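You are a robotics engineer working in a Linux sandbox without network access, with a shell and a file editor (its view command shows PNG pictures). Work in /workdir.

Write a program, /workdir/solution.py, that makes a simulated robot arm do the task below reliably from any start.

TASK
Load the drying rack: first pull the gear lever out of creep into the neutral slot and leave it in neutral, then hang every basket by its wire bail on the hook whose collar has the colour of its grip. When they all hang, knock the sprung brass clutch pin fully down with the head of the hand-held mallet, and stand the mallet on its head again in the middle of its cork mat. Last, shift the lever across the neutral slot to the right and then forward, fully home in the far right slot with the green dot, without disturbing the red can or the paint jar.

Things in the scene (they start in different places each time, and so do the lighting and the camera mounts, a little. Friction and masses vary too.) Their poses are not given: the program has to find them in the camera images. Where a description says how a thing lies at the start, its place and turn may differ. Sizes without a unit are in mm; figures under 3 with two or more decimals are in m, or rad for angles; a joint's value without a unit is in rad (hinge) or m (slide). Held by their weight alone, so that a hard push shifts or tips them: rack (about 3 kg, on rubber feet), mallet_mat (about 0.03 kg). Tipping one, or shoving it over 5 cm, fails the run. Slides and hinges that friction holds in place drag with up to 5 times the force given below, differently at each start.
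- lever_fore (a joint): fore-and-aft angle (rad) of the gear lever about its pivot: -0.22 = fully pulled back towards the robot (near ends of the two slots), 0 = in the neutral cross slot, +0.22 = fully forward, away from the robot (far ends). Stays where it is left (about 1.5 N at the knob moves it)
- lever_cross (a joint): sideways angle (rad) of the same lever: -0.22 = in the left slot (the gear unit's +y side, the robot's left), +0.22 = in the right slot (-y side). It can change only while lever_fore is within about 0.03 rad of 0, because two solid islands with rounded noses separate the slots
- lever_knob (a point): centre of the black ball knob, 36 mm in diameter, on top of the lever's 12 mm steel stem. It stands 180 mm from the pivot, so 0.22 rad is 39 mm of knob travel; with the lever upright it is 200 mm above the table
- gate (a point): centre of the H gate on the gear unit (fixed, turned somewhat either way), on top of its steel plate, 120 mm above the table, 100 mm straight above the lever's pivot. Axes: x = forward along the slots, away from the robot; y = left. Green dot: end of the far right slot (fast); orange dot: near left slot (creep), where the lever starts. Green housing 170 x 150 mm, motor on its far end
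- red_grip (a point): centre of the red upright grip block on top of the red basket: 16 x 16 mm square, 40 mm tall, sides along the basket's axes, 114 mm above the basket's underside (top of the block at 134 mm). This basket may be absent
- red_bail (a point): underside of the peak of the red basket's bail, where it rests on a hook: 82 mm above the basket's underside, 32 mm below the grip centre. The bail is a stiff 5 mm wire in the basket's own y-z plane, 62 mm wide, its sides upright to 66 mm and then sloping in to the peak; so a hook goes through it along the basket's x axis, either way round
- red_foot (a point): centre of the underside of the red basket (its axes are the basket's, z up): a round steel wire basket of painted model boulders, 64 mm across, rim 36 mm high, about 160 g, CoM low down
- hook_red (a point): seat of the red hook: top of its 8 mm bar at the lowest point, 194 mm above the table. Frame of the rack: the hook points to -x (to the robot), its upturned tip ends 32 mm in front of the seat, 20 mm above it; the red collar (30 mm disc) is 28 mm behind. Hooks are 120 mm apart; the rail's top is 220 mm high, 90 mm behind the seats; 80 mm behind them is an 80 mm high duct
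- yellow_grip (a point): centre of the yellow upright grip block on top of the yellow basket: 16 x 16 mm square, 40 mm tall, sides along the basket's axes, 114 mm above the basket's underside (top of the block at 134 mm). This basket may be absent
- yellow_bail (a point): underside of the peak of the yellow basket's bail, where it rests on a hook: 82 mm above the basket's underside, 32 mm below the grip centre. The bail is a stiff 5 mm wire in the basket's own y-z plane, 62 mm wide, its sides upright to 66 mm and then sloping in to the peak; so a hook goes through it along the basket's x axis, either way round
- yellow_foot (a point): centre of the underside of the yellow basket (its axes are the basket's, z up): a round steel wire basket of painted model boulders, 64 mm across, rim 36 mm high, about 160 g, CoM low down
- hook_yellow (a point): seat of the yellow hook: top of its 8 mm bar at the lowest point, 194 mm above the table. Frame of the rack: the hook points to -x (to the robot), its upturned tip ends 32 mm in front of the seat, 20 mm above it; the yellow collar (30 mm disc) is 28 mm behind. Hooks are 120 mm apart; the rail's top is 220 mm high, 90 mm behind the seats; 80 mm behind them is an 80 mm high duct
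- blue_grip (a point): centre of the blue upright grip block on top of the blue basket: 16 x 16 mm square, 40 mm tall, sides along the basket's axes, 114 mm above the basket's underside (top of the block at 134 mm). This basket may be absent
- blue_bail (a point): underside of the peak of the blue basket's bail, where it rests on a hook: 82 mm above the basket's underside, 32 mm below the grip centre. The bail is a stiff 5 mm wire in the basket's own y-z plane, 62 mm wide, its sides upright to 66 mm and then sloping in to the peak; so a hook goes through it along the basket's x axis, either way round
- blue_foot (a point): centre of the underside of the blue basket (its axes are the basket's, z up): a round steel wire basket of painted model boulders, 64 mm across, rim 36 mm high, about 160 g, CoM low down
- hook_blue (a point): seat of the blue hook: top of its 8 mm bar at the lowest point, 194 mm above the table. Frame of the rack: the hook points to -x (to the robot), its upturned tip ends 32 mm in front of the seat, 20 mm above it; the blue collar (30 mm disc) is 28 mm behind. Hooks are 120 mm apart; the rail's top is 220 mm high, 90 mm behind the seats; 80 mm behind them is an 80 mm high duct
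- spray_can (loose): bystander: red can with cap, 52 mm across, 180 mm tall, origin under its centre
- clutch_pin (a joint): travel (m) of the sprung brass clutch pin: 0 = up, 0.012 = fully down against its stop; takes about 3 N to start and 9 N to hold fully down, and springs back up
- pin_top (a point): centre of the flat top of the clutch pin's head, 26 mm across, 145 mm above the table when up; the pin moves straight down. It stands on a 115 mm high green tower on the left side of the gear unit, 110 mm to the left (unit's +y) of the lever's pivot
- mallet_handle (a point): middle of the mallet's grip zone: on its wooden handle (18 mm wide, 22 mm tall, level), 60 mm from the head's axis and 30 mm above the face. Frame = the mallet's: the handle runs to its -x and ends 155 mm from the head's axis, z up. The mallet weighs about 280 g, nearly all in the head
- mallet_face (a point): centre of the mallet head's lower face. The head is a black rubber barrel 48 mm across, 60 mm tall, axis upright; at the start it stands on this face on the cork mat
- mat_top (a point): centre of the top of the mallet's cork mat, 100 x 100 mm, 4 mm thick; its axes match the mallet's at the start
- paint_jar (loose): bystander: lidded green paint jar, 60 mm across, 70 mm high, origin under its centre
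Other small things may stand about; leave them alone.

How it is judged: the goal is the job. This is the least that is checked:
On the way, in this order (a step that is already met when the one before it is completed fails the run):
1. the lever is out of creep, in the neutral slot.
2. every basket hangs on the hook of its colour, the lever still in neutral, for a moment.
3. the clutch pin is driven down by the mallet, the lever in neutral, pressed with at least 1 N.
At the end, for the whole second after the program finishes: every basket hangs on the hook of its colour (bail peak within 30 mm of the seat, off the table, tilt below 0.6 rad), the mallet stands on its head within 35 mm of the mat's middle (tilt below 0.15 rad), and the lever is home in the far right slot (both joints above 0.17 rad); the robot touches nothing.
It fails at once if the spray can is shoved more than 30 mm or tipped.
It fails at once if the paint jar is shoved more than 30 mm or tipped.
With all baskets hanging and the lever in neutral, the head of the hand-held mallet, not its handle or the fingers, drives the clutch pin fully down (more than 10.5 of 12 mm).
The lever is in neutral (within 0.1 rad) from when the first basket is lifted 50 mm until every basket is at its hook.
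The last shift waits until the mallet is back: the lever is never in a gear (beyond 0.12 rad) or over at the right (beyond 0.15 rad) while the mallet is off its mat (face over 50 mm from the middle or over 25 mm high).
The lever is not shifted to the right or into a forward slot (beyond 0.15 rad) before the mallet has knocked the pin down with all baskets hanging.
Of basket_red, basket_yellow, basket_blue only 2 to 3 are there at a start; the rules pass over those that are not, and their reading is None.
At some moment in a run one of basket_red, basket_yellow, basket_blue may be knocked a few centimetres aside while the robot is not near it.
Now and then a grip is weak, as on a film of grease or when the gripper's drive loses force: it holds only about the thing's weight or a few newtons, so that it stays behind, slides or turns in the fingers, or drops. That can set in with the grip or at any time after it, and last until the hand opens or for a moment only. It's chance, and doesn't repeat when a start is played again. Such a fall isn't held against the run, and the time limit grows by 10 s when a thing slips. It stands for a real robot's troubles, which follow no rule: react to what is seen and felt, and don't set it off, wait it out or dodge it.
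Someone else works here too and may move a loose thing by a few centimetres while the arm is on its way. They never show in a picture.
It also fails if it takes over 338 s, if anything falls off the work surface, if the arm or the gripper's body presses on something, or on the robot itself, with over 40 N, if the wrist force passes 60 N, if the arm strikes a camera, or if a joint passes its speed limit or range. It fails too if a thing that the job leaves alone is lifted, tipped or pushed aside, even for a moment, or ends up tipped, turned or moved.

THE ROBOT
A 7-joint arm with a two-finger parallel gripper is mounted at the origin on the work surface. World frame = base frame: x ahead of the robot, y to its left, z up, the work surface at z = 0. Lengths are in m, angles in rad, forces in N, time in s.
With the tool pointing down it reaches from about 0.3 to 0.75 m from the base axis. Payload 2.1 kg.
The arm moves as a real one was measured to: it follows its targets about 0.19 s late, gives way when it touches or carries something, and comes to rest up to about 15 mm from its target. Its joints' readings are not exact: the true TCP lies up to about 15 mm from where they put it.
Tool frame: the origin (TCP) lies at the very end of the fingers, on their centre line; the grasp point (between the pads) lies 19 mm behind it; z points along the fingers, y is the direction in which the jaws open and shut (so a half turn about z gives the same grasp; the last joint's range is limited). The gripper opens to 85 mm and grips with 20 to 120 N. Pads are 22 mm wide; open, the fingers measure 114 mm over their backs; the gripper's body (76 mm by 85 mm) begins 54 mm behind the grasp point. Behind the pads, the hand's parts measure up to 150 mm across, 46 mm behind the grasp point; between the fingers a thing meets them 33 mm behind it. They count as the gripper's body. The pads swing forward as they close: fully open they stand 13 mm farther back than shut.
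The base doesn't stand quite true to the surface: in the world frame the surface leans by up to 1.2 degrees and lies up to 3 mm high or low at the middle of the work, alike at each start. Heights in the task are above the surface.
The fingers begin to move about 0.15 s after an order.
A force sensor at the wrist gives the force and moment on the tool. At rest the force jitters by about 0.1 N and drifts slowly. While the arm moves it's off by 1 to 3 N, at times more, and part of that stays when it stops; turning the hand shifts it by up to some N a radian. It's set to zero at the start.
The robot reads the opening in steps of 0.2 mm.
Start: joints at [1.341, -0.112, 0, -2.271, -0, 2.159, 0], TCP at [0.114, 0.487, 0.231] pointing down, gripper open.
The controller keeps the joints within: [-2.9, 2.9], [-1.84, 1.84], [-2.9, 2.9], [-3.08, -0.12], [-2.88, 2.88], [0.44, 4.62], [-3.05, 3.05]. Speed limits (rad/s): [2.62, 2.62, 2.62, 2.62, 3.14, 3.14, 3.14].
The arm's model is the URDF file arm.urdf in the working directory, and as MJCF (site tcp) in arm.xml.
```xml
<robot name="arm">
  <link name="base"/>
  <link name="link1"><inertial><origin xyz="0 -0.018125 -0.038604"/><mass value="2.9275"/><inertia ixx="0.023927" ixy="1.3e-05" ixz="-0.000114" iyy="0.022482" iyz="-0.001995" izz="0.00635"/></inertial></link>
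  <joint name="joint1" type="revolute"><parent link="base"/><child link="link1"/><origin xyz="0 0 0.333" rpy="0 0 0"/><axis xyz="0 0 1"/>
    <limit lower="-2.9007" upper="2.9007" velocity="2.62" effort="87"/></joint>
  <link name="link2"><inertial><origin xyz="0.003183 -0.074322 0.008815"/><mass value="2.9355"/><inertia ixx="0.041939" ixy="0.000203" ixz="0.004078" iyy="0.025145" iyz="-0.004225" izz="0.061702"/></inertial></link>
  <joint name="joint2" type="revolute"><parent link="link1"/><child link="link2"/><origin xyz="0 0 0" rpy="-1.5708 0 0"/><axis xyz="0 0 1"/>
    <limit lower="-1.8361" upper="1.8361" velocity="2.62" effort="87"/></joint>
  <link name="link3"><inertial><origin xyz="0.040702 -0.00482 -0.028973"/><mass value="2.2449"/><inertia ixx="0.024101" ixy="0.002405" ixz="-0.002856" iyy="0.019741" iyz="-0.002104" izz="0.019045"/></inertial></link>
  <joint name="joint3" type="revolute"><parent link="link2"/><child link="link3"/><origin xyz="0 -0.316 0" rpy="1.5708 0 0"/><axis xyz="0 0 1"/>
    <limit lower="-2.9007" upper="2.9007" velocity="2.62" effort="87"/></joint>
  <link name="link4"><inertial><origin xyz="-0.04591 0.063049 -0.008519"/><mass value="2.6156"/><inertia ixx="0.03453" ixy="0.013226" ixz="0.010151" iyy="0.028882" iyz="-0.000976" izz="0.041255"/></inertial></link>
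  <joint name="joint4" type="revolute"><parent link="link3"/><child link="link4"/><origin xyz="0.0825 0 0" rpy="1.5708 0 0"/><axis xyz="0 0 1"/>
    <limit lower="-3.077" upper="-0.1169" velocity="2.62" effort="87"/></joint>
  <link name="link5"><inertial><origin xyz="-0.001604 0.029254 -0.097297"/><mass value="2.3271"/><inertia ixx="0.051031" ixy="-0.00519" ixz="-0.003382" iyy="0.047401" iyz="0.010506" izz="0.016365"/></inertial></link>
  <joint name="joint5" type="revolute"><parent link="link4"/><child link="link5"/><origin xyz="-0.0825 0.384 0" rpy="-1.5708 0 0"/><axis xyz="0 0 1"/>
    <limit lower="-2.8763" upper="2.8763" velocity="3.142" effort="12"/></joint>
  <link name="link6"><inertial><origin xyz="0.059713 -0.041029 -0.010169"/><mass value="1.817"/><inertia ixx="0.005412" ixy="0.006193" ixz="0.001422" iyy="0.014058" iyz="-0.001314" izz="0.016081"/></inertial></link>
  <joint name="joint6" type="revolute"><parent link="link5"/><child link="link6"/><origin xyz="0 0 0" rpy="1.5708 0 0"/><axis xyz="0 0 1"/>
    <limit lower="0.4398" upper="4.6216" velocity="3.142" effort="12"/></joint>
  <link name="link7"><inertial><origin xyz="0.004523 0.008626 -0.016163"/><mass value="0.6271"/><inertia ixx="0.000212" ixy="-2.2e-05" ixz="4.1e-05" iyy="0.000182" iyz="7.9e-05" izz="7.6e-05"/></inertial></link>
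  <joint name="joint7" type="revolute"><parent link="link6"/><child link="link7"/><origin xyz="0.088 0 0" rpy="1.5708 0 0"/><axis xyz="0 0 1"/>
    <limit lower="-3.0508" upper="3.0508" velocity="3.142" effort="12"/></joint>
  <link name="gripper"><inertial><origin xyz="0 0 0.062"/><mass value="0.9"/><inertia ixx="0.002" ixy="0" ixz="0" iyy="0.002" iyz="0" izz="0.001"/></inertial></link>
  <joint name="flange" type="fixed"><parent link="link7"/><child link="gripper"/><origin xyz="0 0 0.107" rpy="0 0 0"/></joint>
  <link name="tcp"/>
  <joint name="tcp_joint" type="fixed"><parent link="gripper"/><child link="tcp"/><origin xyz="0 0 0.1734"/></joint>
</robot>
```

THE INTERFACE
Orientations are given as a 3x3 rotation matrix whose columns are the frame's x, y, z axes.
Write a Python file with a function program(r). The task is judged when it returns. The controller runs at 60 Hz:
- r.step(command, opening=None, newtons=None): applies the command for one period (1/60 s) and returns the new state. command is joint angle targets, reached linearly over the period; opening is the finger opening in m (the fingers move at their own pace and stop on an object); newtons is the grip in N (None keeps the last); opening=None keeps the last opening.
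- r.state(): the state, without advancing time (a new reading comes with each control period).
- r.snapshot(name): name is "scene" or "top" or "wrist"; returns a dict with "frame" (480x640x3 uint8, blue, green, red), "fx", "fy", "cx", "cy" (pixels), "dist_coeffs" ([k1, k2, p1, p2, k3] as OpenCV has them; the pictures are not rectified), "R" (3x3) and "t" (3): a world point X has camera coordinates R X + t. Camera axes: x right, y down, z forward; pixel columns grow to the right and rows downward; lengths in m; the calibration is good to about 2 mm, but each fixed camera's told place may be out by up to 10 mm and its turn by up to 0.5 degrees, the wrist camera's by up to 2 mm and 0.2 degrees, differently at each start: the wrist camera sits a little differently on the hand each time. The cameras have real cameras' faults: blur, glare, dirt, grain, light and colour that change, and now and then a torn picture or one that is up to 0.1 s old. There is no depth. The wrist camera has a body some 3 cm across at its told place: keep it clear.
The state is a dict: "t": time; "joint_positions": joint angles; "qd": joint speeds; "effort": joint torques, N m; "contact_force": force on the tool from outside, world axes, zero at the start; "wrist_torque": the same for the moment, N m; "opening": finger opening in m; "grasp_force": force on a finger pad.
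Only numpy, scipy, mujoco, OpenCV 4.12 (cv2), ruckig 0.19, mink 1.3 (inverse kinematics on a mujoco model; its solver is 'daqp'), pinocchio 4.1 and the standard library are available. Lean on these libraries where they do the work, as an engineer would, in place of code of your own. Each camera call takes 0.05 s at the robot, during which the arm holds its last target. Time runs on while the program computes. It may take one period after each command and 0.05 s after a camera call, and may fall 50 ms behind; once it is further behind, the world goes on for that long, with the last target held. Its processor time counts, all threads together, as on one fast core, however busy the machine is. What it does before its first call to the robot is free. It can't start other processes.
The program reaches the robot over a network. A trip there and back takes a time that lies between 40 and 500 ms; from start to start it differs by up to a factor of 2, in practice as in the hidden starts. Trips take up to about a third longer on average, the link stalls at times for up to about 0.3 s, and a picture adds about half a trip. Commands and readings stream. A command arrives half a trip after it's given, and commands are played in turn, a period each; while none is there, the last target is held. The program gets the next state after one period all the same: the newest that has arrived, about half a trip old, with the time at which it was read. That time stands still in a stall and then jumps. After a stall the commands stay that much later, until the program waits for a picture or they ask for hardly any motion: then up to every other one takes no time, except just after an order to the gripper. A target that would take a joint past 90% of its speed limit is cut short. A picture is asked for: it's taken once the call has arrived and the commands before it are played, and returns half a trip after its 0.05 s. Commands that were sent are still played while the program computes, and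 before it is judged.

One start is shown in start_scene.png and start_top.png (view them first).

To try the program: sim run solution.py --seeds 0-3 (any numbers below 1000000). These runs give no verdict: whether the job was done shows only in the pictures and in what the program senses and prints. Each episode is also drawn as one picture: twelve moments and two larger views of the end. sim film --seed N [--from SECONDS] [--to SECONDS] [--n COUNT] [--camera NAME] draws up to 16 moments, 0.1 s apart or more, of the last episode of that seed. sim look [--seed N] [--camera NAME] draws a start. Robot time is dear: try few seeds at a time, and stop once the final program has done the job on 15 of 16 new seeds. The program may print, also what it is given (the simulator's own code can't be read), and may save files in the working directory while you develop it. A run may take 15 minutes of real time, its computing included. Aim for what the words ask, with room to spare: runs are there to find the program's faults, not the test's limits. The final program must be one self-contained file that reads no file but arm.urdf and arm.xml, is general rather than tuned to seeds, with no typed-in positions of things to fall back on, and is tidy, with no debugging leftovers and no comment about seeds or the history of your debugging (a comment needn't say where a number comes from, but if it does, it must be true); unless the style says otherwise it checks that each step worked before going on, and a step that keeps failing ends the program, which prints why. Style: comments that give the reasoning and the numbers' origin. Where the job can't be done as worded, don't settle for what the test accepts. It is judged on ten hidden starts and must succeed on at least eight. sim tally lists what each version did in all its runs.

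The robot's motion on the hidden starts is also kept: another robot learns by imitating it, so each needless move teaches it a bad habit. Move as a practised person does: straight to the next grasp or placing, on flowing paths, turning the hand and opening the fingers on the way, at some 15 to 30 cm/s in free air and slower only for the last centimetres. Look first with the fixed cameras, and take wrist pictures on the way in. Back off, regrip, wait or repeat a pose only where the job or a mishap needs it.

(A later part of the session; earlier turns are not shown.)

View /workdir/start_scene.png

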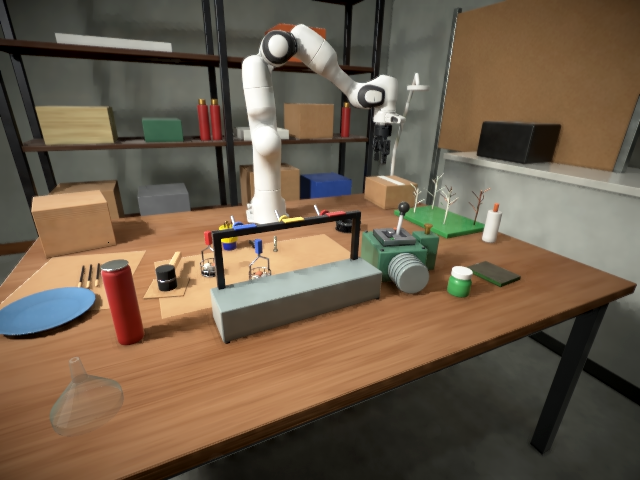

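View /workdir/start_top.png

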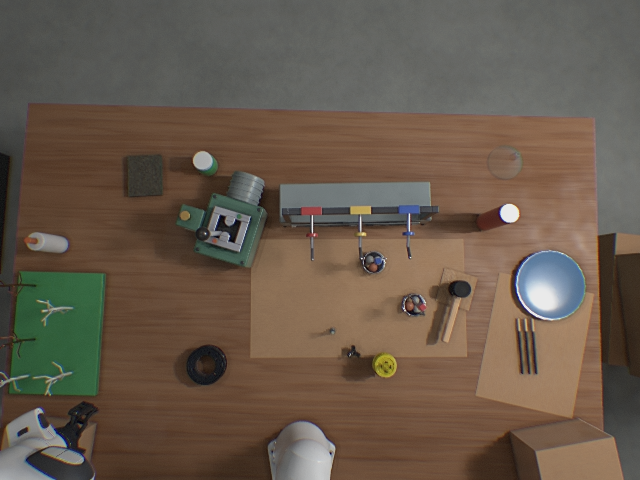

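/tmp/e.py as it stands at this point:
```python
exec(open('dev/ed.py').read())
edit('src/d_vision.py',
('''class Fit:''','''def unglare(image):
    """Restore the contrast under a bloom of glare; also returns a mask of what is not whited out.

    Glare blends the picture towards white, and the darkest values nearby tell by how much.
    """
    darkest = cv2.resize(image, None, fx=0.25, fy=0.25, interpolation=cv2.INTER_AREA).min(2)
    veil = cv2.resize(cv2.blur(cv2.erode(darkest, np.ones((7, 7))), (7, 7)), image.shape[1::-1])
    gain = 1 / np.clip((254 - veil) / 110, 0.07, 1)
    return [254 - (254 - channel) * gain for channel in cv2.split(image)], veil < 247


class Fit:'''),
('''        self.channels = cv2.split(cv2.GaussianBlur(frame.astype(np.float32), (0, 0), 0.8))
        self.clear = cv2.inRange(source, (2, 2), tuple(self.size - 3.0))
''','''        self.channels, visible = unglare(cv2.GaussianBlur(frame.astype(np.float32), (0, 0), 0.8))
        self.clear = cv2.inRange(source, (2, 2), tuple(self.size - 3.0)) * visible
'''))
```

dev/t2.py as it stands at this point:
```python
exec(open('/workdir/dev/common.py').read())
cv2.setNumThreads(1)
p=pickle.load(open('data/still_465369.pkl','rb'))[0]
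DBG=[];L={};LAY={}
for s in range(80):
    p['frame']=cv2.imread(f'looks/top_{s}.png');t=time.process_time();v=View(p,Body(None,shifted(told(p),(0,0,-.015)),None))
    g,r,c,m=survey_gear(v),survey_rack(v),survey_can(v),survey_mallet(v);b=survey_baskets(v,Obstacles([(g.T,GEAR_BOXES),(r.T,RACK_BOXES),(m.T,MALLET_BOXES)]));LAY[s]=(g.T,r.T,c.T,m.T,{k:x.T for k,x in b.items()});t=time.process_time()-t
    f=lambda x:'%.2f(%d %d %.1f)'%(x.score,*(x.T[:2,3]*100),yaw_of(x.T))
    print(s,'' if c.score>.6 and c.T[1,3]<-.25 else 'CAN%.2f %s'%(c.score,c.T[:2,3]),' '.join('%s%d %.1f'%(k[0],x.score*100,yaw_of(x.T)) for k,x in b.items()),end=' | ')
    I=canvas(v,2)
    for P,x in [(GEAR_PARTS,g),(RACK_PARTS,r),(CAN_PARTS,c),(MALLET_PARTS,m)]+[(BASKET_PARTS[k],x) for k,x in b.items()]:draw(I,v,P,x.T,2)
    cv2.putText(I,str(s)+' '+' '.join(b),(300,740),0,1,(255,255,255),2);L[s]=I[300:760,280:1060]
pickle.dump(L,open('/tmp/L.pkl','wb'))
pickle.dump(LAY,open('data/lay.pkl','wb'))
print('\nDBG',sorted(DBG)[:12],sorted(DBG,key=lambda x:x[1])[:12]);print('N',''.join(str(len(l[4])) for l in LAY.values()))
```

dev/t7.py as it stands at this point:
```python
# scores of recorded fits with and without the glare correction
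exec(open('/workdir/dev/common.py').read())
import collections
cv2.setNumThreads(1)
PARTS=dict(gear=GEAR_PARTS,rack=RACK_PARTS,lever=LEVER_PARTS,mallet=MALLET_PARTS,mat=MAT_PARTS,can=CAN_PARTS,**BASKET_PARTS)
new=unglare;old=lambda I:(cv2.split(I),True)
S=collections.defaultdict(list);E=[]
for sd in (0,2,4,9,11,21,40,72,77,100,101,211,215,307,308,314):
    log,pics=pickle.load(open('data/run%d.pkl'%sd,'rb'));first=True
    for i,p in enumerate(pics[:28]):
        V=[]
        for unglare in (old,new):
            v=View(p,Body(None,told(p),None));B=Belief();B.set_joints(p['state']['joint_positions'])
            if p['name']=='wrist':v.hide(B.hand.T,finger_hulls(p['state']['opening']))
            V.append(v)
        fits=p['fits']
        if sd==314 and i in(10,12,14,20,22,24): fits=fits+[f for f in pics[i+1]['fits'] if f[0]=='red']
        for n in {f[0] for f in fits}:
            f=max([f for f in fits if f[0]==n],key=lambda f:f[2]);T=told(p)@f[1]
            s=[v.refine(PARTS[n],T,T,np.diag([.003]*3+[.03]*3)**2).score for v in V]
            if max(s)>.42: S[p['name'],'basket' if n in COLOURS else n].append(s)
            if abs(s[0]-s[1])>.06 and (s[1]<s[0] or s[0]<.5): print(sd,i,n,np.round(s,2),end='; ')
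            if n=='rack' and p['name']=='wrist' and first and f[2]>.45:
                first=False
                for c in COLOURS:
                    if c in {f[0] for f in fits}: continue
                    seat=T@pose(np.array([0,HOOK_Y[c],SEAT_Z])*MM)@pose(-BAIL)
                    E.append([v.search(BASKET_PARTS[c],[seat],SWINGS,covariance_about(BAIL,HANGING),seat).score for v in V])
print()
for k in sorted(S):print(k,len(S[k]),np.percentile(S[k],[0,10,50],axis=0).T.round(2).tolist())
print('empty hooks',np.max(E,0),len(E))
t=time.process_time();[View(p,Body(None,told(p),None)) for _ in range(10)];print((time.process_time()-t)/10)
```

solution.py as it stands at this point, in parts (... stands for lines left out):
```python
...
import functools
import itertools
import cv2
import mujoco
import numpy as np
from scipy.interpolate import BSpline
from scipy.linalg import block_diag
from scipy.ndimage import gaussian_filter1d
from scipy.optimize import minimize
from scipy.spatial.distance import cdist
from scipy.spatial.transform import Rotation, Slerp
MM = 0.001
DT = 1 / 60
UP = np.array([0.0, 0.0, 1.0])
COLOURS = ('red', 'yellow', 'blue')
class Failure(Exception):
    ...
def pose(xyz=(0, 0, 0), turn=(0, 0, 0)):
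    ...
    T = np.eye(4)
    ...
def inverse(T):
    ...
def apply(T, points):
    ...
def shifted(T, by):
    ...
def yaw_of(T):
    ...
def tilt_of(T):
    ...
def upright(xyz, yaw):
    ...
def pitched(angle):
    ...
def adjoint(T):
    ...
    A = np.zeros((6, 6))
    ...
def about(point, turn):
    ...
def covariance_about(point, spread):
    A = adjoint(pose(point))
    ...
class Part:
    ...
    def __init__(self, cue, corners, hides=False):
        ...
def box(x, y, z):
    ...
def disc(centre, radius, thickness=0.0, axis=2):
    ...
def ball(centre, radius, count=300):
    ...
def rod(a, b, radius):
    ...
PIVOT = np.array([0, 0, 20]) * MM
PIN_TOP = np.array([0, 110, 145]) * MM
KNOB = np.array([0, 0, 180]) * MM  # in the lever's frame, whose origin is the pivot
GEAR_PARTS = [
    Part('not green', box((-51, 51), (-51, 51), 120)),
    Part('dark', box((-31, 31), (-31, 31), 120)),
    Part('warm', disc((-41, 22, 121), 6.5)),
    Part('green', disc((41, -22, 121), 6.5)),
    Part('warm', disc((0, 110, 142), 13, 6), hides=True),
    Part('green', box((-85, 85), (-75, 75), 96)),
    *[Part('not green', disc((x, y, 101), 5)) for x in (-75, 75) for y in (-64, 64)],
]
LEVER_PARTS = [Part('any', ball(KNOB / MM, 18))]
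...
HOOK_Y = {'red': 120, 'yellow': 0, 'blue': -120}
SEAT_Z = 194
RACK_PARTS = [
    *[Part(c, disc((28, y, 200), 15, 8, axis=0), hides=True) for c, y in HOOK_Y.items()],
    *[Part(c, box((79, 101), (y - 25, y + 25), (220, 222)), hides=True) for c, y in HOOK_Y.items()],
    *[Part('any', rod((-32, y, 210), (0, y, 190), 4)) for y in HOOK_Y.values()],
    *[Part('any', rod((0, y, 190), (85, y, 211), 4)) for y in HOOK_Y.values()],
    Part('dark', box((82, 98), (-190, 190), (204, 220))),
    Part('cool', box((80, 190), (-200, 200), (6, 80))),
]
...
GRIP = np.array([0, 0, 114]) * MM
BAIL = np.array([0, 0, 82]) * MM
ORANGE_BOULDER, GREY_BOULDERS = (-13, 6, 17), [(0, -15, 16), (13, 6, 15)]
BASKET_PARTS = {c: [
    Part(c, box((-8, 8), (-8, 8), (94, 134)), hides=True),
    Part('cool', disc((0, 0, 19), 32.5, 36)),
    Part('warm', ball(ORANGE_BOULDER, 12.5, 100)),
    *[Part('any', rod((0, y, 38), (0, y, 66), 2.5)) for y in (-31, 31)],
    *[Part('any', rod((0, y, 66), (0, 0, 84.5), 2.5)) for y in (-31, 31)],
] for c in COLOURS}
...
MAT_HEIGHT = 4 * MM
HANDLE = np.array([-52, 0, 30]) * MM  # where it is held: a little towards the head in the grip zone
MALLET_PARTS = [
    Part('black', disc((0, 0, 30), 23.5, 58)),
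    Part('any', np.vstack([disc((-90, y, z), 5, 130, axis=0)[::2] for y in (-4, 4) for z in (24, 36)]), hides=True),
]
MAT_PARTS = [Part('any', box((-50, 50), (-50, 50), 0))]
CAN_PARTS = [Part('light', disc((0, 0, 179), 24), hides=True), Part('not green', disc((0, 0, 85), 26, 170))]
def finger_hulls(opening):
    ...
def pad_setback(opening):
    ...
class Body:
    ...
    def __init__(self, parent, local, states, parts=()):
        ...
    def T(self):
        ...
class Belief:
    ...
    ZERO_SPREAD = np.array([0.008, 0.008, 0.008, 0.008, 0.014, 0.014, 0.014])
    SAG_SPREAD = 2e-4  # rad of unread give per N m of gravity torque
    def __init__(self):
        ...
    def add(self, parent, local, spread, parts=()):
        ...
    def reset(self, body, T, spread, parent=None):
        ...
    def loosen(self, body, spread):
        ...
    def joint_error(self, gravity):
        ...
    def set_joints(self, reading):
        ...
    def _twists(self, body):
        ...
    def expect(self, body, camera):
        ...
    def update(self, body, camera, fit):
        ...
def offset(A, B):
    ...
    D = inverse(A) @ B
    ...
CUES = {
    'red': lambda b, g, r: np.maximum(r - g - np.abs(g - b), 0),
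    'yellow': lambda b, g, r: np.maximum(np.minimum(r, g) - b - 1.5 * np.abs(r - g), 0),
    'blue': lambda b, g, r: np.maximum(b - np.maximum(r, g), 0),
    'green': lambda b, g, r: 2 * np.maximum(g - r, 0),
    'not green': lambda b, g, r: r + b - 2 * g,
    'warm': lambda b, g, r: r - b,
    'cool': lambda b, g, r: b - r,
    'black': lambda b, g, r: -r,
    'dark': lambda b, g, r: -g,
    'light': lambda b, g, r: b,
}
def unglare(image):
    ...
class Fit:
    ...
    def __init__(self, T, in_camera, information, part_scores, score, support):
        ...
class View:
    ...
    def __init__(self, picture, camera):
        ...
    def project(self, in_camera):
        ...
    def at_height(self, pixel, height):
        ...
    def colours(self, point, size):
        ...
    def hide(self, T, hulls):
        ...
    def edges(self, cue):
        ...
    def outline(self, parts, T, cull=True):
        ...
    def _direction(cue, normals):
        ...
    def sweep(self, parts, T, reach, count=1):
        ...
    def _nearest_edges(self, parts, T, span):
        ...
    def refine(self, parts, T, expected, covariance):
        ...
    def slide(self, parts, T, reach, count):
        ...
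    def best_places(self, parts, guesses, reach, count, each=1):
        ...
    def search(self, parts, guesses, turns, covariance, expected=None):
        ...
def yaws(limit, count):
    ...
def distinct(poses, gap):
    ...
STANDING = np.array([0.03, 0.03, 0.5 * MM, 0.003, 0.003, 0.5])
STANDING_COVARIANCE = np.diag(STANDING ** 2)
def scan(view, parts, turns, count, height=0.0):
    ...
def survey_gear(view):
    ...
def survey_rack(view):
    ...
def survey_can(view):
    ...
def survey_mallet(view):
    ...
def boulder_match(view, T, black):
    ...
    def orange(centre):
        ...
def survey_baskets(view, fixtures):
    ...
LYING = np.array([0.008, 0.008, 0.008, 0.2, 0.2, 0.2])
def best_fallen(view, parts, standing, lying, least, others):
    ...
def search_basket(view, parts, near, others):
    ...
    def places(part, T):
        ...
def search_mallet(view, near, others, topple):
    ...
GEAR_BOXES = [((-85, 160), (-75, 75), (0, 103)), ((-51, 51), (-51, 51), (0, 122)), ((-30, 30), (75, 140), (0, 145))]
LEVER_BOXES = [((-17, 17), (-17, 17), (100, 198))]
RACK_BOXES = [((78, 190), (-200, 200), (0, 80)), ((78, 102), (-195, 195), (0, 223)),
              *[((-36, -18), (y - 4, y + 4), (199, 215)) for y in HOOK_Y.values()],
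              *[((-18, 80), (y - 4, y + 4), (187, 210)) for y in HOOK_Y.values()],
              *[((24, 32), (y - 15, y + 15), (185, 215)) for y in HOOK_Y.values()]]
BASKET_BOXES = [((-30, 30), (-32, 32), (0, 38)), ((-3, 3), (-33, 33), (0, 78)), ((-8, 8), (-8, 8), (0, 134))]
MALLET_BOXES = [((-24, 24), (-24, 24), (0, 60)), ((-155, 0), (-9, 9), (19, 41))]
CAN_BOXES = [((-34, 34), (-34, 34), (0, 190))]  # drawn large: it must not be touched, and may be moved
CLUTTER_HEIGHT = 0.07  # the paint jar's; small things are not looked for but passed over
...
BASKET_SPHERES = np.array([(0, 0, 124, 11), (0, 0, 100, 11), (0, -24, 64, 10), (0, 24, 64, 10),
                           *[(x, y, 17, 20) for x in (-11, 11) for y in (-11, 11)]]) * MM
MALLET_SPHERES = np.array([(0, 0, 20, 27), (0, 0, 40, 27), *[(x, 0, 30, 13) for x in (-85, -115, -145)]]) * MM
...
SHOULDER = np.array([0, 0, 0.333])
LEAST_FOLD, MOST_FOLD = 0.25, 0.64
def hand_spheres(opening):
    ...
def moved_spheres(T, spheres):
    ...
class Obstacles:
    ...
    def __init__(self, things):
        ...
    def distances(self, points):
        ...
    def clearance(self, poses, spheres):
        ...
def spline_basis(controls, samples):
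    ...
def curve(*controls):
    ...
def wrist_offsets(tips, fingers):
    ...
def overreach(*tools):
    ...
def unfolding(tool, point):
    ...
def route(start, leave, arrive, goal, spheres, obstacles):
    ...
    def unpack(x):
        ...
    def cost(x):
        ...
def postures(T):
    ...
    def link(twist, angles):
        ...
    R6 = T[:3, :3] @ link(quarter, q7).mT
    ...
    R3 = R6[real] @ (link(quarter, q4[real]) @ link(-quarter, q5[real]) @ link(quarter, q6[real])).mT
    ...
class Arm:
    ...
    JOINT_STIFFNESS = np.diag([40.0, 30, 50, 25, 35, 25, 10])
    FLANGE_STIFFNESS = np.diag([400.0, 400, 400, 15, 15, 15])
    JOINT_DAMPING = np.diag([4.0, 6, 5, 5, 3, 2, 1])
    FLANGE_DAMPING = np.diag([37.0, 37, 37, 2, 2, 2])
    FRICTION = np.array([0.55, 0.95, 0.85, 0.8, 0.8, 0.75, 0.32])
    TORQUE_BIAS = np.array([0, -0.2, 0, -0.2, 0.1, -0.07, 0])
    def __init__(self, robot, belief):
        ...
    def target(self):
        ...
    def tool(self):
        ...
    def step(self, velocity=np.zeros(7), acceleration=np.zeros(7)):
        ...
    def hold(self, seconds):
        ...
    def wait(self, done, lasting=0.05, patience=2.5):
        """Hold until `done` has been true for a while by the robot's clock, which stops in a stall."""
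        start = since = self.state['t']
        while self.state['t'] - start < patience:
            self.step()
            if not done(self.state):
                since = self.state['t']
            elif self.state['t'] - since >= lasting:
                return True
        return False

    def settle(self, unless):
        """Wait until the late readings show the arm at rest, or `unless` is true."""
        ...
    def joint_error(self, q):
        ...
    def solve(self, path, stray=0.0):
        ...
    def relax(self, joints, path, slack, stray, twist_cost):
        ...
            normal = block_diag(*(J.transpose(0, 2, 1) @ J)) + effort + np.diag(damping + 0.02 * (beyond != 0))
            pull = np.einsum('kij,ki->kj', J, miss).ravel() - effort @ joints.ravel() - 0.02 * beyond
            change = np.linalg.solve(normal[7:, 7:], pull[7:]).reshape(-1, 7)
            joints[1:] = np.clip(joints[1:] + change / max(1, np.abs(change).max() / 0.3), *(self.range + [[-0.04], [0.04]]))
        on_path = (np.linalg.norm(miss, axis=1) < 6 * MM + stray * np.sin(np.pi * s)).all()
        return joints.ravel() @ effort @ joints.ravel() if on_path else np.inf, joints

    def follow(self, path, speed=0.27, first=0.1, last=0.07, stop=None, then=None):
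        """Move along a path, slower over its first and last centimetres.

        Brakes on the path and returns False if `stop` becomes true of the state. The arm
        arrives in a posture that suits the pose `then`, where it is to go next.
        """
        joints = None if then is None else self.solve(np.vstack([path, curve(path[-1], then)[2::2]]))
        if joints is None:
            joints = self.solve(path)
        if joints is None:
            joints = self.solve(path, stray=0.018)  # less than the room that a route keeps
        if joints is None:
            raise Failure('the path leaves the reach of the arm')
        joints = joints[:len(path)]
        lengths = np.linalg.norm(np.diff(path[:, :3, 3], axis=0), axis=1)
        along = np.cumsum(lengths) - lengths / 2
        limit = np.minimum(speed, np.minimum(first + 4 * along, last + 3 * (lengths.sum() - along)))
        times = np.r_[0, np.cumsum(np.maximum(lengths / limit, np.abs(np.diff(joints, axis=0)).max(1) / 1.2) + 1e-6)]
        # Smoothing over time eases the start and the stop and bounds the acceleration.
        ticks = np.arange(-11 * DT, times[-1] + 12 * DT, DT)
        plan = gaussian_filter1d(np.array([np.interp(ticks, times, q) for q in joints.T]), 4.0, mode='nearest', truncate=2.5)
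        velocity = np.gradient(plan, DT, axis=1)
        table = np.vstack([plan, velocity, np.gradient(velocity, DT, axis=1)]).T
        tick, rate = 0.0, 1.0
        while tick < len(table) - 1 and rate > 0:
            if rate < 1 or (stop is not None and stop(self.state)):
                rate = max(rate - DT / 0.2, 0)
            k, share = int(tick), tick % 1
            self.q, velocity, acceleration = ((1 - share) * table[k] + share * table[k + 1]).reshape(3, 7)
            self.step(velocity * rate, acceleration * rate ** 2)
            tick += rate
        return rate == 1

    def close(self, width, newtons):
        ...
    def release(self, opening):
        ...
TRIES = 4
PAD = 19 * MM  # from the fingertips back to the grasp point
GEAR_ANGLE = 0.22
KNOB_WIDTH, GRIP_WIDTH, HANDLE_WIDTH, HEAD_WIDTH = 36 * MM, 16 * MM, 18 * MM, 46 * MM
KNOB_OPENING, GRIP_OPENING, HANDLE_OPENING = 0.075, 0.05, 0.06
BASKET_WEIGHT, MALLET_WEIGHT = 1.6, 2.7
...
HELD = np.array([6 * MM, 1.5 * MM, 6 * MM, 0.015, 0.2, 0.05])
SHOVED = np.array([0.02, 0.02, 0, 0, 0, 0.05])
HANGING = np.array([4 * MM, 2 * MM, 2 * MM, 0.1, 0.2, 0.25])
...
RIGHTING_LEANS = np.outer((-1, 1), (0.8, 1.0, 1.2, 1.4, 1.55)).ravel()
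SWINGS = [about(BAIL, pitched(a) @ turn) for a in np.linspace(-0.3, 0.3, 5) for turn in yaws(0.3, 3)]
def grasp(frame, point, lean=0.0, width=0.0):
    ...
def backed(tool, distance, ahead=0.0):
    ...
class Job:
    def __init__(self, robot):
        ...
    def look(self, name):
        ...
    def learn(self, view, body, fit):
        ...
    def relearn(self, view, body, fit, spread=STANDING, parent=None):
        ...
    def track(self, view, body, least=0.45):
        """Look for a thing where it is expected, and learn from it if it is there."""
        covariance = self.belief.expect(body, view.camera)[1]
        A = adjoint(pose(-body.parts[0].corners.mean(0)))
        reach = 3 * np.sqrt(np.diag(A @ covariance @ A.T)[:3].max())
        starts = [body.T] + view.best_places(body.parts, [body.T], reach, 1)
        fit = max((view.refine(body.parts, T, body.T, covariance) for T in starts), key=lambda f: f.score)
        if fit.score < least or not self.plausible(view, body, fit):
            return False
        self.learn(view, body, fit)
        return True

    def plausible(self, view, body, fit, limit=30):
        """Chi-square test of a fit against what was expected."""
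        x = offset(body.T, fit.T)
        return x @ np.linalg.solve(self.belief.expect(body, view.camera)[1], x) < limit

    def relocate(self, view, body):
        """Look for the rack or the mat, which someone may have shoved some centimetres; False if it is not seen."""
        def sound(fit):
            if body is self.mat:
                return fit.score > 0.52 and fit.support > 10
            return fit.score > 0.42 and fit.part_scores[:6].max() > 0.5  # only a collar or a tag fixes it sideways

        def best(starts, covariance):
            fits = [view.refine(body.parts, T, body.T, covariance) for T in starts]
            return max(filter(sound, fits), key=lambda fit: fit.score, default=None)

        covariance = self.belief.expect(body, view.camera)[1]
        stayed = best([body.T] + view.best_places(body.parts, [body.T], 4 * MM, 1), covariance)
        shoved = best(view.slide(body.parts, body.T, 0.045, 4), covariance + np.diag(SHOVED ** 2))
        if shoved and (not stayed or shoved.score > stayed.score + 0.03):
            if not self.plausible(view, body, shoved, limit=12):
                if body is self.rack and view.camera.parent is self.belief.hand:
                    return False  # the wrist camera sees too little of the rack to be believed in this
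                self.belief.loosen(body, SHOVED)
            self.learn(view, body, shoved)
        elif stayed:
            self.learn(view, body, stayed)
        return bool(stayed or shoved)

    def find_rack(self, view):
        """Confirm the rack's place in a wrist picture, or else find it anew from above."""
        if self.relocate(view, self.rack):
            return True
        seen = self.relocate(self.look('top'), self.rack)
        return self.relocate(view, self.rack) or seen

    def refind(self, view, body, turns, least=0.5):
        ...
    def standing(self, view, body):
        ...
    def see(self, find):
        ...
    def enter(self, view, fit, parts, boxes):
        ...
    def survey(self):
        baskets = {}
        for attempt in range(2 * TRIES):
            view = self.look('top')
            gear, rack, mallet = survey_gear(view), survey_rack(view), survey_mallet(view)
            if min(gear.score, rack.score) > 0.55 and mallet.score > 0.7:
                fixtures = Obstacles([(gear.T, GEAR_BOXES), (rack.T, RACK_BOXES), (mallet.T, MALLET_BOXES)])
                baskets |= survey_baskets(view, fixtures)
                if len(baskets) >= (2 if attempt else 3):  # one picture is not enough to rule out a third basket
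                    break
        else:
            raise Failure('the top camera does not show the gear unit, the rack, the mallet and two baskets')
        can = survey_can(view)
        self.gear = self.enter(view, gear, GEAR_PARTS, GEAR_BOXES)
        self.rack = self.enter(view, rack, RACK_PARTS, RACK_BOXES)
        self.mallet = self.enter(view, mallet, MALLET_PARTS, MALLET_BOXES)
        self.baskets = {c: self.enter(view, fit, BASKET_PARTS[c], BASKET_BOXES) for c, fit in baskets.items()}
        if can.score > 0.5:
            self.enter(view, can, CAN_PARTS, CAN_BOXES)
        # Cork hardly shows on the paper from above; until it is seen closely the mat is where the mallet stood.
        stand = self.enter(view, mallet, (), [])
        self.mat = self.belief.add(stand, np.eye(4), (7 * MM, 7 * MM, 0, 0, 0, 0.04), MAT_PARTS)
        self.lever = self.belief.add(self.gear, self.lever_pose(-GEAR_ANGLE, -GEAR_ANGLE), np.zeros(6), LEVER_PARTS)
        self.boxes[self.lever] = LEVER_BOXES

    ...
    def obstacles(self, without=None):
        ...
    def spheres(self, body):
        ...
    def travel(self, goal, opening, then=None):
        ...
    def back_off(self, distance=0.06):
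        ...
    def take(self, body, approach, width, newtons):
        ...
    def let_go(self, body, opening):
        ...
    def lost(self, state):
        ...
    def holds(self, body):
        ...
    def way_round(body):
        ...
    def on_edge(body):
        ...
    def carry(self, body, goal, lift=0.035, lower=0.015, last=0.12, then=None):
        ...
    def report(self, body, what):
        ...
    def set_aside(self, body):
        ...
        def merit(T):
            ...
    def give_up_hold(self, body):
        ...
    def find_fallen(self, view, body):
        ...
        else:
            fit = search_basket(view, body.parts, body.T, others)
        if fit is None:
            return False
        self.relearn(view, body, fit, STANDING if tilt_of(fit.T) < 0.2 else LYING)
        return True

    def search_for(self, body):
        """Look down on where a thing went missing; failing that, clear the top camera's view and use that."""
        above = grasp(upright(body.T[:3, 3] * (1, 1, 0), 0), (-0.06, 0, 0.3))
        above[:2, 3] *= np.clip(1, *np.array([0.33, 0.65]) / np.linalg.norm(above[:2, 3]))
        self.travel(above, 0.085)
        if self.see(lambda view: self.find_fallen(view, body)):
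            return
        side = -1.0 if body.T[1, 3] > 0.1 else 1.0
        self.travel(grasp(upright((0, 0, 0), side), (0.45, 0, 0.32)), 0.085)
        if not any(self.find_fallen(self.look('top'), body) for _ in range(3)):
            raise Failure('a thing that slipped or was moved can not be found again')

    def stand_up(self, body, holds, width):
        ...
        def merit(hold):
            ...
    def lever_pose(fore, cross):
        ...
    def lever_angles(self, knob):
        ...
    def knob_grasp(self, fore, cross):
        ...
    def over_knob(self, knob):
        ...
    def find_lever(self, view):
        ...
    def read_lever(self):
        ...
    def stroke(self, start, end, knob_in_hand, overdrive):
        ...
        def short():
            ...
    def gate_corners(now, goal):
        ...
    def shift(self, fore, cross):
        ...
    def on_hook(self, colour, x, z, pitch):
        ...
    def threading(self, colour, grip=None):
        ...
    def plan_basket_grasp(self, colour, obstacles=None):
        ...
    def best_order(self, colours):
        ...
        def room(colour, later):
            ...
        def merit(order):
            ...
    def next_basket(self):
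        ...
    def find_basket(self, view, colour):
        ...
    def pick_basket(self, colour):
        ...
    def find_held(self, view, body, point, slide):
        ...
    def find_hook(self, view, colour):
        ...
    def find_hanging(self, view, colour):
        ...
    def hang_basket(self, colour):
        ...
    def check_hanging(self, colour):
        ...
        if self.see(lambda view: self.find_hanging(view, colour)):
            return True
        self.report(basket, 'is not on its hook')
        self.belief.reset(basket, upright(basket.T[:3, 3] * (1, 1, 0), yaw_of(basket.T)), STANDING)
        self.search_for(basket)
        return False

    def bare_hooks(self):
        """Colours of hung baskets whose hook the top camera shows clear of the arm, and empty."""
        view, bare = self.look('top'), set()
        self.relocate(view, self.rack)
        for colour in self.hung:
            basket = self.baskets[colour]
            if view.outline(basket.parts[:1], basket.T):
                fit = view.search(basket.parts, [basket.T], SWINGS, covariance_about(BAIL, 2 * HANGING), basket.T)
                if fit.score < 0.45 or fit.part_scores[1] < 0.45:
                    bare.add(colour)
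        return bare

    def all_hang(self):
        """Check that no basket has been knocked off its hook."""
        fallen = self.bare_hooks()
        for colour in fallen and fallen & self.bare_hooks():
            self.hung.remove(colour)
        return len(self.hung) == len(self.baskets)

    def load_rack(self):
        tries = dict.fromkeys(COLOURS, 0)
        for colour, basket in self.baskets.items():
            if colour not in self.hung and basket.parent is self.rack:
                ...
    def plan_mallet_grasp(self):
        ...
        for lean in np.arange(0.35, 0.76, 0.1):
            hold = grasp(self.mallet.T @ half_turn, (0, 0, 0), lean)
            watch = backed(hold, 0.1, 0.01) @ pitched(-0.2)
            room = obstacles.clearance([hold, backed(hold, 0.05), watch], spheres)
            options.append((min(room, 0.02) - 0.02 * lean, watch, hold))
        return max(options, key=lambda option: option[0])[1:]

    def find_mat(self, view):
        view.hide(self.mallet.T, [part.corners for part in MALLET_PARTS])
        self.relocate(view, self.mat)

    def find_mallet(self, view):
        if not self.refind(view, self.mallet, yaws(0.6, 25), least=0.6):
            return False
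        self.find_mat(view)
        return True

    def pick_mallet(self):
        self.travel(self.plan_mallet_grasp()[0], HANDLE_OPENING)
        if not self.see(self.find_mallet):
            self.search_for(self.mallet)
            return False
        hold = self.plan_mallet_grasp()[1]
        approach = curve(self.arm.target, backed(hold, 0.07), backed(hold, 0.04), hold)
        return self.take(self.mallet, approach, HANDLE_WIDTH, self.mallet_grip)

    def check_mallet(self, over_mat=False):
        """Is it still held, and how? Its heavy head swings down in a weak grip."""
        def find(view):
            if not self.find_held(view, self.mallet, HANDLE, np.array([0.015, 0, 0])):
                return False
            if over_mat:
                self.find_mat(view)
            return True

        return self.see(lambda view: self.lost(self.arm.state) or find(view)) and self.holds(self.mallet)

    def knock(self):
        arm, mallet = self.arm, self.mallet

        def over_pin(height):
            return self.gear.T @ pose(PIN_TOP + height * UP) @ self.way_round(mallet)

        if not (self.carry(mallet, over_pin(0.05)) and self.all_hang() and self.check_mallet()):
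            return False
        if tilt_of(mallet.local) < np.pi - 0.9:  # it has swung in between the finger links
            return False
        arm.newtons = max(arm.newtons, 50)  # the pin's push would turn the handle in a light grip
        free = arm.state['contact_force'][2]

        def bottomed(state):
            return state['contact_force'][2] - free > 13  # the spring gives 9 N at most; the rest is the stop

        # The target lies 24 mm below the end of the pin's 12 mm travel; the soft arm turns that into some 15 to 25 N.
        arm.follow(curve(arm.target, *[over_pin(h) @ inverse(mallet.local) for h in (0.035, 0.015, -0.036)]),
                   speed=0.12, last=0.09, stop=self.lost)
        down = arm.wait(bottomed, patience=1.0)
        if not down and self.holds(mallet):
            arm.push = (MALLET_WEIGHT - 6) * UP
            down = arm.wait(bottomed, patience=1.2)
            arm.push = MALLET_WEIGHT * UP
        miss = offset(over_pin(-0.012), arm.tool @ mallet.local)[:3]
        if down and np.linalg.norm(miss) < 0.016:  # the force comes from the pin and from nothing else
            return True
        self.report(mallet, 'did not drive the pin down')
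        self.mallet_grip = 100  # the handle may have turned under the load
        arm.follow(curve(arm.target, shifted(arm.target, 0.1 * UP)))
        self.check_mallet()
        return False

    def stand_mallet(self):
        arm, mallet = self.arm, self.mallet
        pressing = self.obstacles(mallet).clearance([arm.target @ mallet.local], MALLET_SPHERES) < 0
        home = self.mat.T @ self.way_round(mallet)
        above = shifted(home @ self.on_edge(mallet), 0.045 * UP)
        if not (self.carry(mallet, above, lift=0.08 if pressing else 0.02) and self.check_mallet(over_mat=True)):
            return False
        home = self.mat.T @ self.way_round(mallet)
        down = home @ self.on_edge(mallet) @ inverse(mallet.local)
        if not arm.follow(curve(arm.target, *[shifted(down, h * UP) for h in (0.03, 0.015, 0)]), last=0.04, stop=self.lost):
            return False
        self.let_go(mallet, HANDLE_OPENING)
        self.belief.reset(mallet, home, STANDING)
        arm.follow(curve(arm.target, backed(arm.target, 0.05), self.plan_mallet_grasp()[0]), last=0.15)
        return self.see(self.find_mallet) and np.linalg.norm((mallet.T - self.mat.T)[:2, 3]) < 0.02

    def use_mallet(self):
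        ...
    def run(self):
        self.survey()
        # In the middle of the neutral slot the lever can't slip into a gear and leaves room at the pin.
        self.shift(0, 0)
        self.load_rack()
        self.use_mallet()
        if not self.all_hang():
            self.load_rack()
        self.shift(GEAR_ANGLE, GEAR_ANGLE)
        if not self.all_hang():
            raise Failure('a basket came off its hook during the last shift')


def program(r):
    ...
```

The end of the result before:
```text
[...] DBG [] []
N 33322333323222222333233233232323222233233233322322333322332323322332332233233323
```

```bash
cd /workdir && export OMP_NUM_THREADS=1 && cat > dev/t8.py <<'EOF'
# the bare mat in the top picture: true place against the best other place
exec(open('/workdir/dev/common.py').read())
cv2.setNumThreads(1);L=[]
for sd in (0,2,4,9,11,12,20,21,40,72,77,100,101,211,215,307,308):
    log,pics=pickle.load(open('data/run%d.pkl'%sd,'rb'))
    T=told(pics[0])@max([f for f in pics[0]['fits'] if f[0]=='mallet'],key=lambda f:f[2])[1]
    for i,p in enumerate(pics):
        B=Belief();B.set_joints(p['state']['joint_positions'])
        if p['name']!='top' or abs(p['state']['opening']-.0175)>.0012 or B.hand.T[1,3]<0.1:continue
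        v=View(p,Body(None,told(p),None));C=np.diag([.005,.005,.0005,.003,.003,.04])**2
        st=max((v.refine(MAT_PARTS,S,T,C) for S in [T]+v.best_places(MAT_PARTS,[T],.008,1)),key=lambda f:f.score)
        fs=[v.refine(MAT_PARTS,S,T,C+np.diag(SHOVED**2)) for S in v.slide(MAT_PARTS,T,.045,30)]
        o=max([f for f in fs if np.linalg.norm((f.T-st.T)[:2,3])>.012],key=lambda f:f.score)
        print(sd,i,'true %.2f'%st.score,(offset(T,st.T)[[0,1,5]]*(1e3,1e3,1)).round(2),'other %.2f'%o.score,(offset(T,o.T)[:2]*1e3).round())
        I=canvas(v,4);draw(I,v,MAT_PARTS,st.T,4);u,w=(v.project(apply(inverse(told(p)),[T[:3,3]]))[0]*4).astype(int);L.append(I[w-130:w+130,u-130:u+130]);break
sheet(L,6,'m1.png')
EOF
python dev/t8.py; sed 's/^exec(open.*$/&;unglare=lambda I:(cv2.split(I),True)/; s#data/lay.pkl#/tmp/lay.pkl#' dev/t2.py > /tmp/t2o.py; python /tmp/t2o.py | tail -1
```

View /workdir/m1.png

```text
0 13 true 0.79 [-3.78  2.07 -0.01] other 0.48 [32.  4.]
21 13 true 0.69 [-0.84  2.35  0.  ] other 0.51 [-37.  -1.]
40 13 true 0.88 [ 3.63  5.05 -0.  ] other 0.56 [  4. -10.]
77 13 true 0.85 [-4.79  4.43 -0.  ] other 0.48 [-21.   5.]
100 11 true 0.57 [ 6.03 -2.66  0.  ] other 0.55 [ 10. -49.]
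101 13 true 0.80 [-4.31  3.18 -0.02] other 0.67 [-23.   4.]
211 12 true 0.66 [-6.38 -3.95 -0.01] other 0.44 [-34.  -4.]
215 11 true 0.91 [4.7  6.56 0.  ] other 0.64 [  5. -21.]
307 17 true 0.75 [-9.94 -3.31 -0.02] other 0.43 [-33.  -3.]
308 15 true 0.81 [-6.73  5.1   0.02] other 0.60 [ -6. -31.]
N 33322333323222222333233233232323222233233233322322333322332323322332332233233323
```

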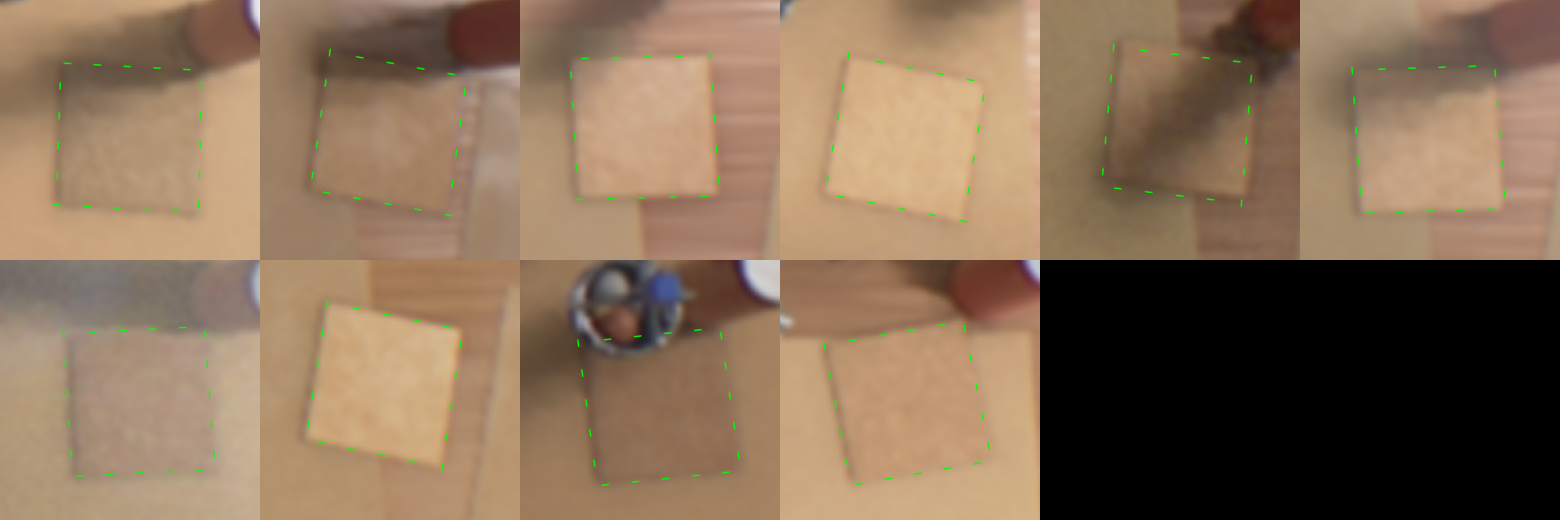

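```bash
cd /workdir && export OMP_NUM_THREADS=1 && cat > /tmp/e.py <<'EOF'
exec(open('dev/ed.py').read())
s=open('src/g_job.py').read()
a=s.index('    def relocate(');b=s.index('    def find_rack(')
s=s[:a]+'''    def relocate(self, view, body):
        """Look for the rack or the mat, which someone may have shoved some centimetres; False if it is not seen."""
        # The edges of paper and shadows can pass for sides of the mat, so a new place for it must be clearly better.
        least, margin = (0.52, 0.13) if body is self.mat else (0.42, 0.03)

        def sound(fit):  # only a collar or a tag fixes the rack sideways
            return fit.score > least and (body is self.mat or fit.part_scores[:6].max() > 0.5)

        def best(starts, covariance):
            fits = [view.refine(body.parts, T, body.T, covariance) for T in starts]
            return max(filter(sound, fits), key=lambda fit: fit.score, default=None)

        covariance = self.belief.expect(body, view.camera)[1]
        fit = best([body.T] + view.best_places(body.parts, [body.T], 4 * MM, 1), covariance)
        shoved = best(view.slide(body.parts, body.T, 0.045, 4), covariance + np.diag(SHOVED ** 2))
        if shoved and self.plausible(view, body, shoved, limit=12):
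            fit = shoved if not fit or shoved.score > fit.score + 0.03 else fit
        elif shoved and shoved.score > (fit.score if fit else least) + margin:
            if view.camera.parent is self.belief.hand:
                return False  # the wrist camera sees too little of it to be believed in this
            self.belief.loosen(body, SHOVED)
            fit = shoved
        if fit:
            self.learn(view, body, fit)
        return bool(fit)

'''+s[b:]
a=s.index('    def find_mat(');b=s.index('    def pick_mallet(')
s=s[:a]+'''    def find_mallet(self, view):
        return self.refind(view, self.mallet, yaws(0.6, 25), least=0.6)

'''+s[b:]
a=s.index('    def check_mallet(');b=s.index('    def knock(')
s=s[:a]+'''    def check_mallet(self):
        """Is it still held, and how? Its heavy head swings down in a weak grip."""
        def find(view):
            return self.lost(self.arm.state) or self.find_held(view, self.mallet, HANDLE, np.array([0.015, 0, 0]))

        return self.see(find) and self.holds(self.mallet)

'''+s[b:]
open('src/g_job.py','w').write(s)
edit('src/g_job.py',
("self.check_mallet(over_mat=True)","self.check_mallet()"),
('''        # Cork hardly shows on the paper from above; until it is seen closely the mat is where the mallet stood.''',
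 '''        # The mallet and its shadow hide much of the mat; until it is seen bare, it is near where the mallet stood.'''),
("(7 * MM, 7 * MM, 0, 0, 0, 0.04), MAT_PARTS","(7 * MM, 7 * MM, 0, 0, 0, 0.02), MAT_PARTS"),
('''        if not (self.carry(mallet, over_pin(0.05)) and self.all_hang() and self.check_mallet()):
            return False
''','''        if not self.carry(mallet, over_pin(0.05)):
            return False
        view = self.look('top')
        self.relocate(view, self.mat)
        if not (self.all_hang(view) and self.check_mallet()):
            return False
'''),
('''        # The target lies 24 mm below the end of the pin's 12 mm travel; the soft arm turns that into some 15 to 25 N.
''','''        # The target lies 24 mm below the end of the pin's 12 mm travel; the soft arm turns that into some 15 to 25 N.
        # The stop is hard and the blow grows with the speed: 0.11 m/s comes near the wrist's limit of 60 N.
'''),
("speed=0.12, last=0.09, stop=self.lost)","speed=0.14, last=0.05, creep=0.03, stop=self.lost)"),
('''        home = self.mat.T @ self.way_round(mallet)
        down = home''','''        down = home'''),
('''    def bare_hooks(self):''','''    def bare_hooks(self, view):'''),
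('''        view, bare = self.look('top'), set()
''','''        bare = set()
'''),
('''    def all_hang(self):
        """Check that no basket has been knocked off its hook."""
        fallen = self.bare_hooks()
        for colour in fallen and fallen & self.bare_hooks():
            self.hung.remove(colour)
''','''    def all_hang(self, view):
        """Check that no basket has been knocked off its hook; a second picture must confirm a loss."""
        fallen = self.bare_hooks(view)
        if fallen:
            self.hung -= fallen & self.bare_hooks(self.look('top'))
'''),
('''        if not self.all_hang():
            self.load_rack()''','''        if not self.all_hang(self.look('top')):
            self.load_rack()'''),
('''        if not self.all_hang():
            raise''','''        if not self.all_hang(self.look('top')):
            raise'''),
('''    def search_for(self, body):
        """Look down on where a thing went missing; failing that, clear the top camera's view and use that."""
        above''','''    def hover_over(self, body):
        above'''),
('''        self.travel(above, 0.085)
''','''        if np.linalg.norm(offset(self.arm.target, above)) > 0.03:
            self.travel(above, 0.085)

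    def search_for(self, body):
        """Look down on where a thing went missing; failing that, clear the top camera's view and use that."""
        self.hover_over(body)
'''),
('''            return True
        self.report(basket, 'is not on its hook')''','''            return True
        self.hover_over(basket)  # glare may have hidden it from the first viewpoint
        if self.see(lambda view: self.find_hanging(view, colour)):
            return True
        self.report(basket, 'is not on its hook')'''))
edit('src/f_arm.py',
("last=0.07, stop=None, then=None):\n        \"\"\"Move along a path, slower over its first and last centimetres.",
 "last=0.07, creep=0.0, stop=None, then=None):\n        \"\"\"Move along a path, setting out at the speed `first` and slowing to `last` at `creep` before the end."),
("last + 3 * (lengths.sum() - along)","last + 3 * np.maximum(lengths.sum() - creep - along, 0)"))
EOF
python /tmp/e.py; cat src/*.py > solution.py; grep -n "all_hang\|bare_hooks\|find_mat\|over_mat" solution.py dev/t[345].py | cut -c1-150; awk 'length>125' solution.py
cat > dev/t9.py <<'EOF'
# Job.survey, then Job.relocate of the mat in the top picture at the pin, with and without a pretended shove
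exec(open('/workdir/dev/common.py').read())
cv2.setNumThreads(1);rg=np.random.default_rng(1)
for sd,i in ((0,13),(21,13),(40,13),(77,13),(100,11),(101,13),(211,12),(215,11),(307,17),(308,15)):
    log,pics=pickle.load(open('data/run%d.pkl'%sd,'rb'));out=[]
    for d in (0,.02,.03,.035):
        cur=[pics[0]]
        class F:
            state=staticmethod(lambda:cur[0]['state']);snapshot=staticmethod(lambda n:cur[0]);step=staticmethod(lambda *a:cur[0]['state'])
        J=Job(F);J.survey();cur[0]=pics[i];a=rg.uniform(0,6.3);J.mat.local=pose((d*np.cos(a),d*np.sin(a),0))
        ok=J.relocate(J.look('top'),J.mat);out.append('%d %s'%(ok,(offset(J.mallet.T,J.mat.T)[:2]*1e3).round()))
    print(sd,*out,sep=' | ')
EOF
python dev/t9.py; python dev/t3.py 1 9 | tail -3; python dev/t5.py 2>&1 | tail -5
```

```text
solution.py:1606:    def bare_hooks(self, view):
solution.py:1618:    def all_hang(self, view):
solution.py:1620:        fallen = self.bare_hooks(view)
solution.py:1622:            self.hung -= fallen & self.bare_hooks(self.look('top'))
solution.py:1693:        if not (self.all_hang(view) and self.check_mallet()):
solution.py:1761:        if not self.all_hang(self.look('top')):
solution.py:1764:        if not self.all_hang(self.look('top')):
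dev/t3.py:17:    J.survey=J.overview=lambda *a:None;J.report=lambda *a:0;J.see=lambda f:True;J.all_hang=lambda:True;J.arm.close=lambda *a:setattr(J.ar
dev/t4.py:17:    J.survey=J.overview=lambda *a:None;J.see=lambda f:True;J.all_hang=lambda:True;J.arm.close=lambda *a:setattr(J.arm,'opening',0) or Tru
dev/t5.py:17:    J.survey=J.overview=lambda *a:None;J.report=lambda *a:0;J.see=lambda f:True;J.all_hang=lambda:True;J.arm.close=lambda *a:setattr(J.ar
0 | 1 [-4.  2.] | 1 [-5.  3.] | 1 [-5.  3.] | 1 [-5.  3.]
21 | 1 [-2.  2.] | 1 [-13.   9.] | 1 [  1. -16.] | 1 [-7.  1.]
40 | 1 [4. 5.] | 1 [5. 5.] | 1 [4. 5.] | 1 [4. 5.]
77 | 1 [-5.  5.] | 1 [-5.  5.] | 1 [-5.  5.] | 1 [-5.  5.]
100 | 1 [ 9. -7.] | 0 [-16.  11.] | 0 [ 9. 29.] | 0 [-3. 35.]
101 | 1 [-4.  3.] | 1 [-5.  5.] | 1 [-5.  3.] | 1 [-4.  3.]
211 | 1 [-8. -4.] | 1 [-9. -6.] | 1 [-10.  -4.] | 1 [-10.  -4.]
215 | 1 [5. 7.] | 1 [6. 6.] | 1 [5. 7.] | 1 [6. 8.]
307 | 1 [-11.  -4.] | 1 [-12. -10.] | 1 [-14.  -9.] | 1 [-13.  -8.]
308 | 1 [-7.  6.] | 1 [-8.  5.] | 1 [-8.  6.] | 1 [-7.  6.]
    view = self.look('top')
  File "/workdir/solution.py", line 1051, in look
    picture = self.robot.snapshot(name)
              ^^^^^^^^^^^^^^^^^^^
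AttributeError: 'Fake' object has no attribute 'snapshot'
Traceback (most recent call last):
  File "/workdir/dev/t3.py", line 37, in <module>
    try:J.run()
        ~~~~~^^
  File "/workdir/solution.py", line 1760, in run
    self.use_mallet()
    ~~~~~~~~~~~~~~~^^
  File "/workdir/solution.py", line 1745, in use_mallet
    knocked = knocked or self.knock()
                         ~~~~~~~~~~^^
  File "/workdir/dev/t3.py", line 17, in <lambda>
    J.survey=J.overview=lambda *a:None;J.report=lambda *a:0;J.see=lambda f:True;J.all_hang=lambda:True;J.arm.close=lambda *a:setattr(J.arm,'opening',0) or True;J.arm.wait=lambda *a,**k:True;k0=J.knock;J.knock=lambda:k0() or True
                                                                                                                                                                                                                        ~~^^
  File "/workdir/solution.py", line 1691, in knock
    view = self.look('top')
  File "/workdir/solution.py", line 1051, in look
    picture = self.robot.snapshot(name)
              ^^^^^^^^^^^^^^^^^^^
AttributeError: 'Fake' object has no attribute 'snapshot'
```

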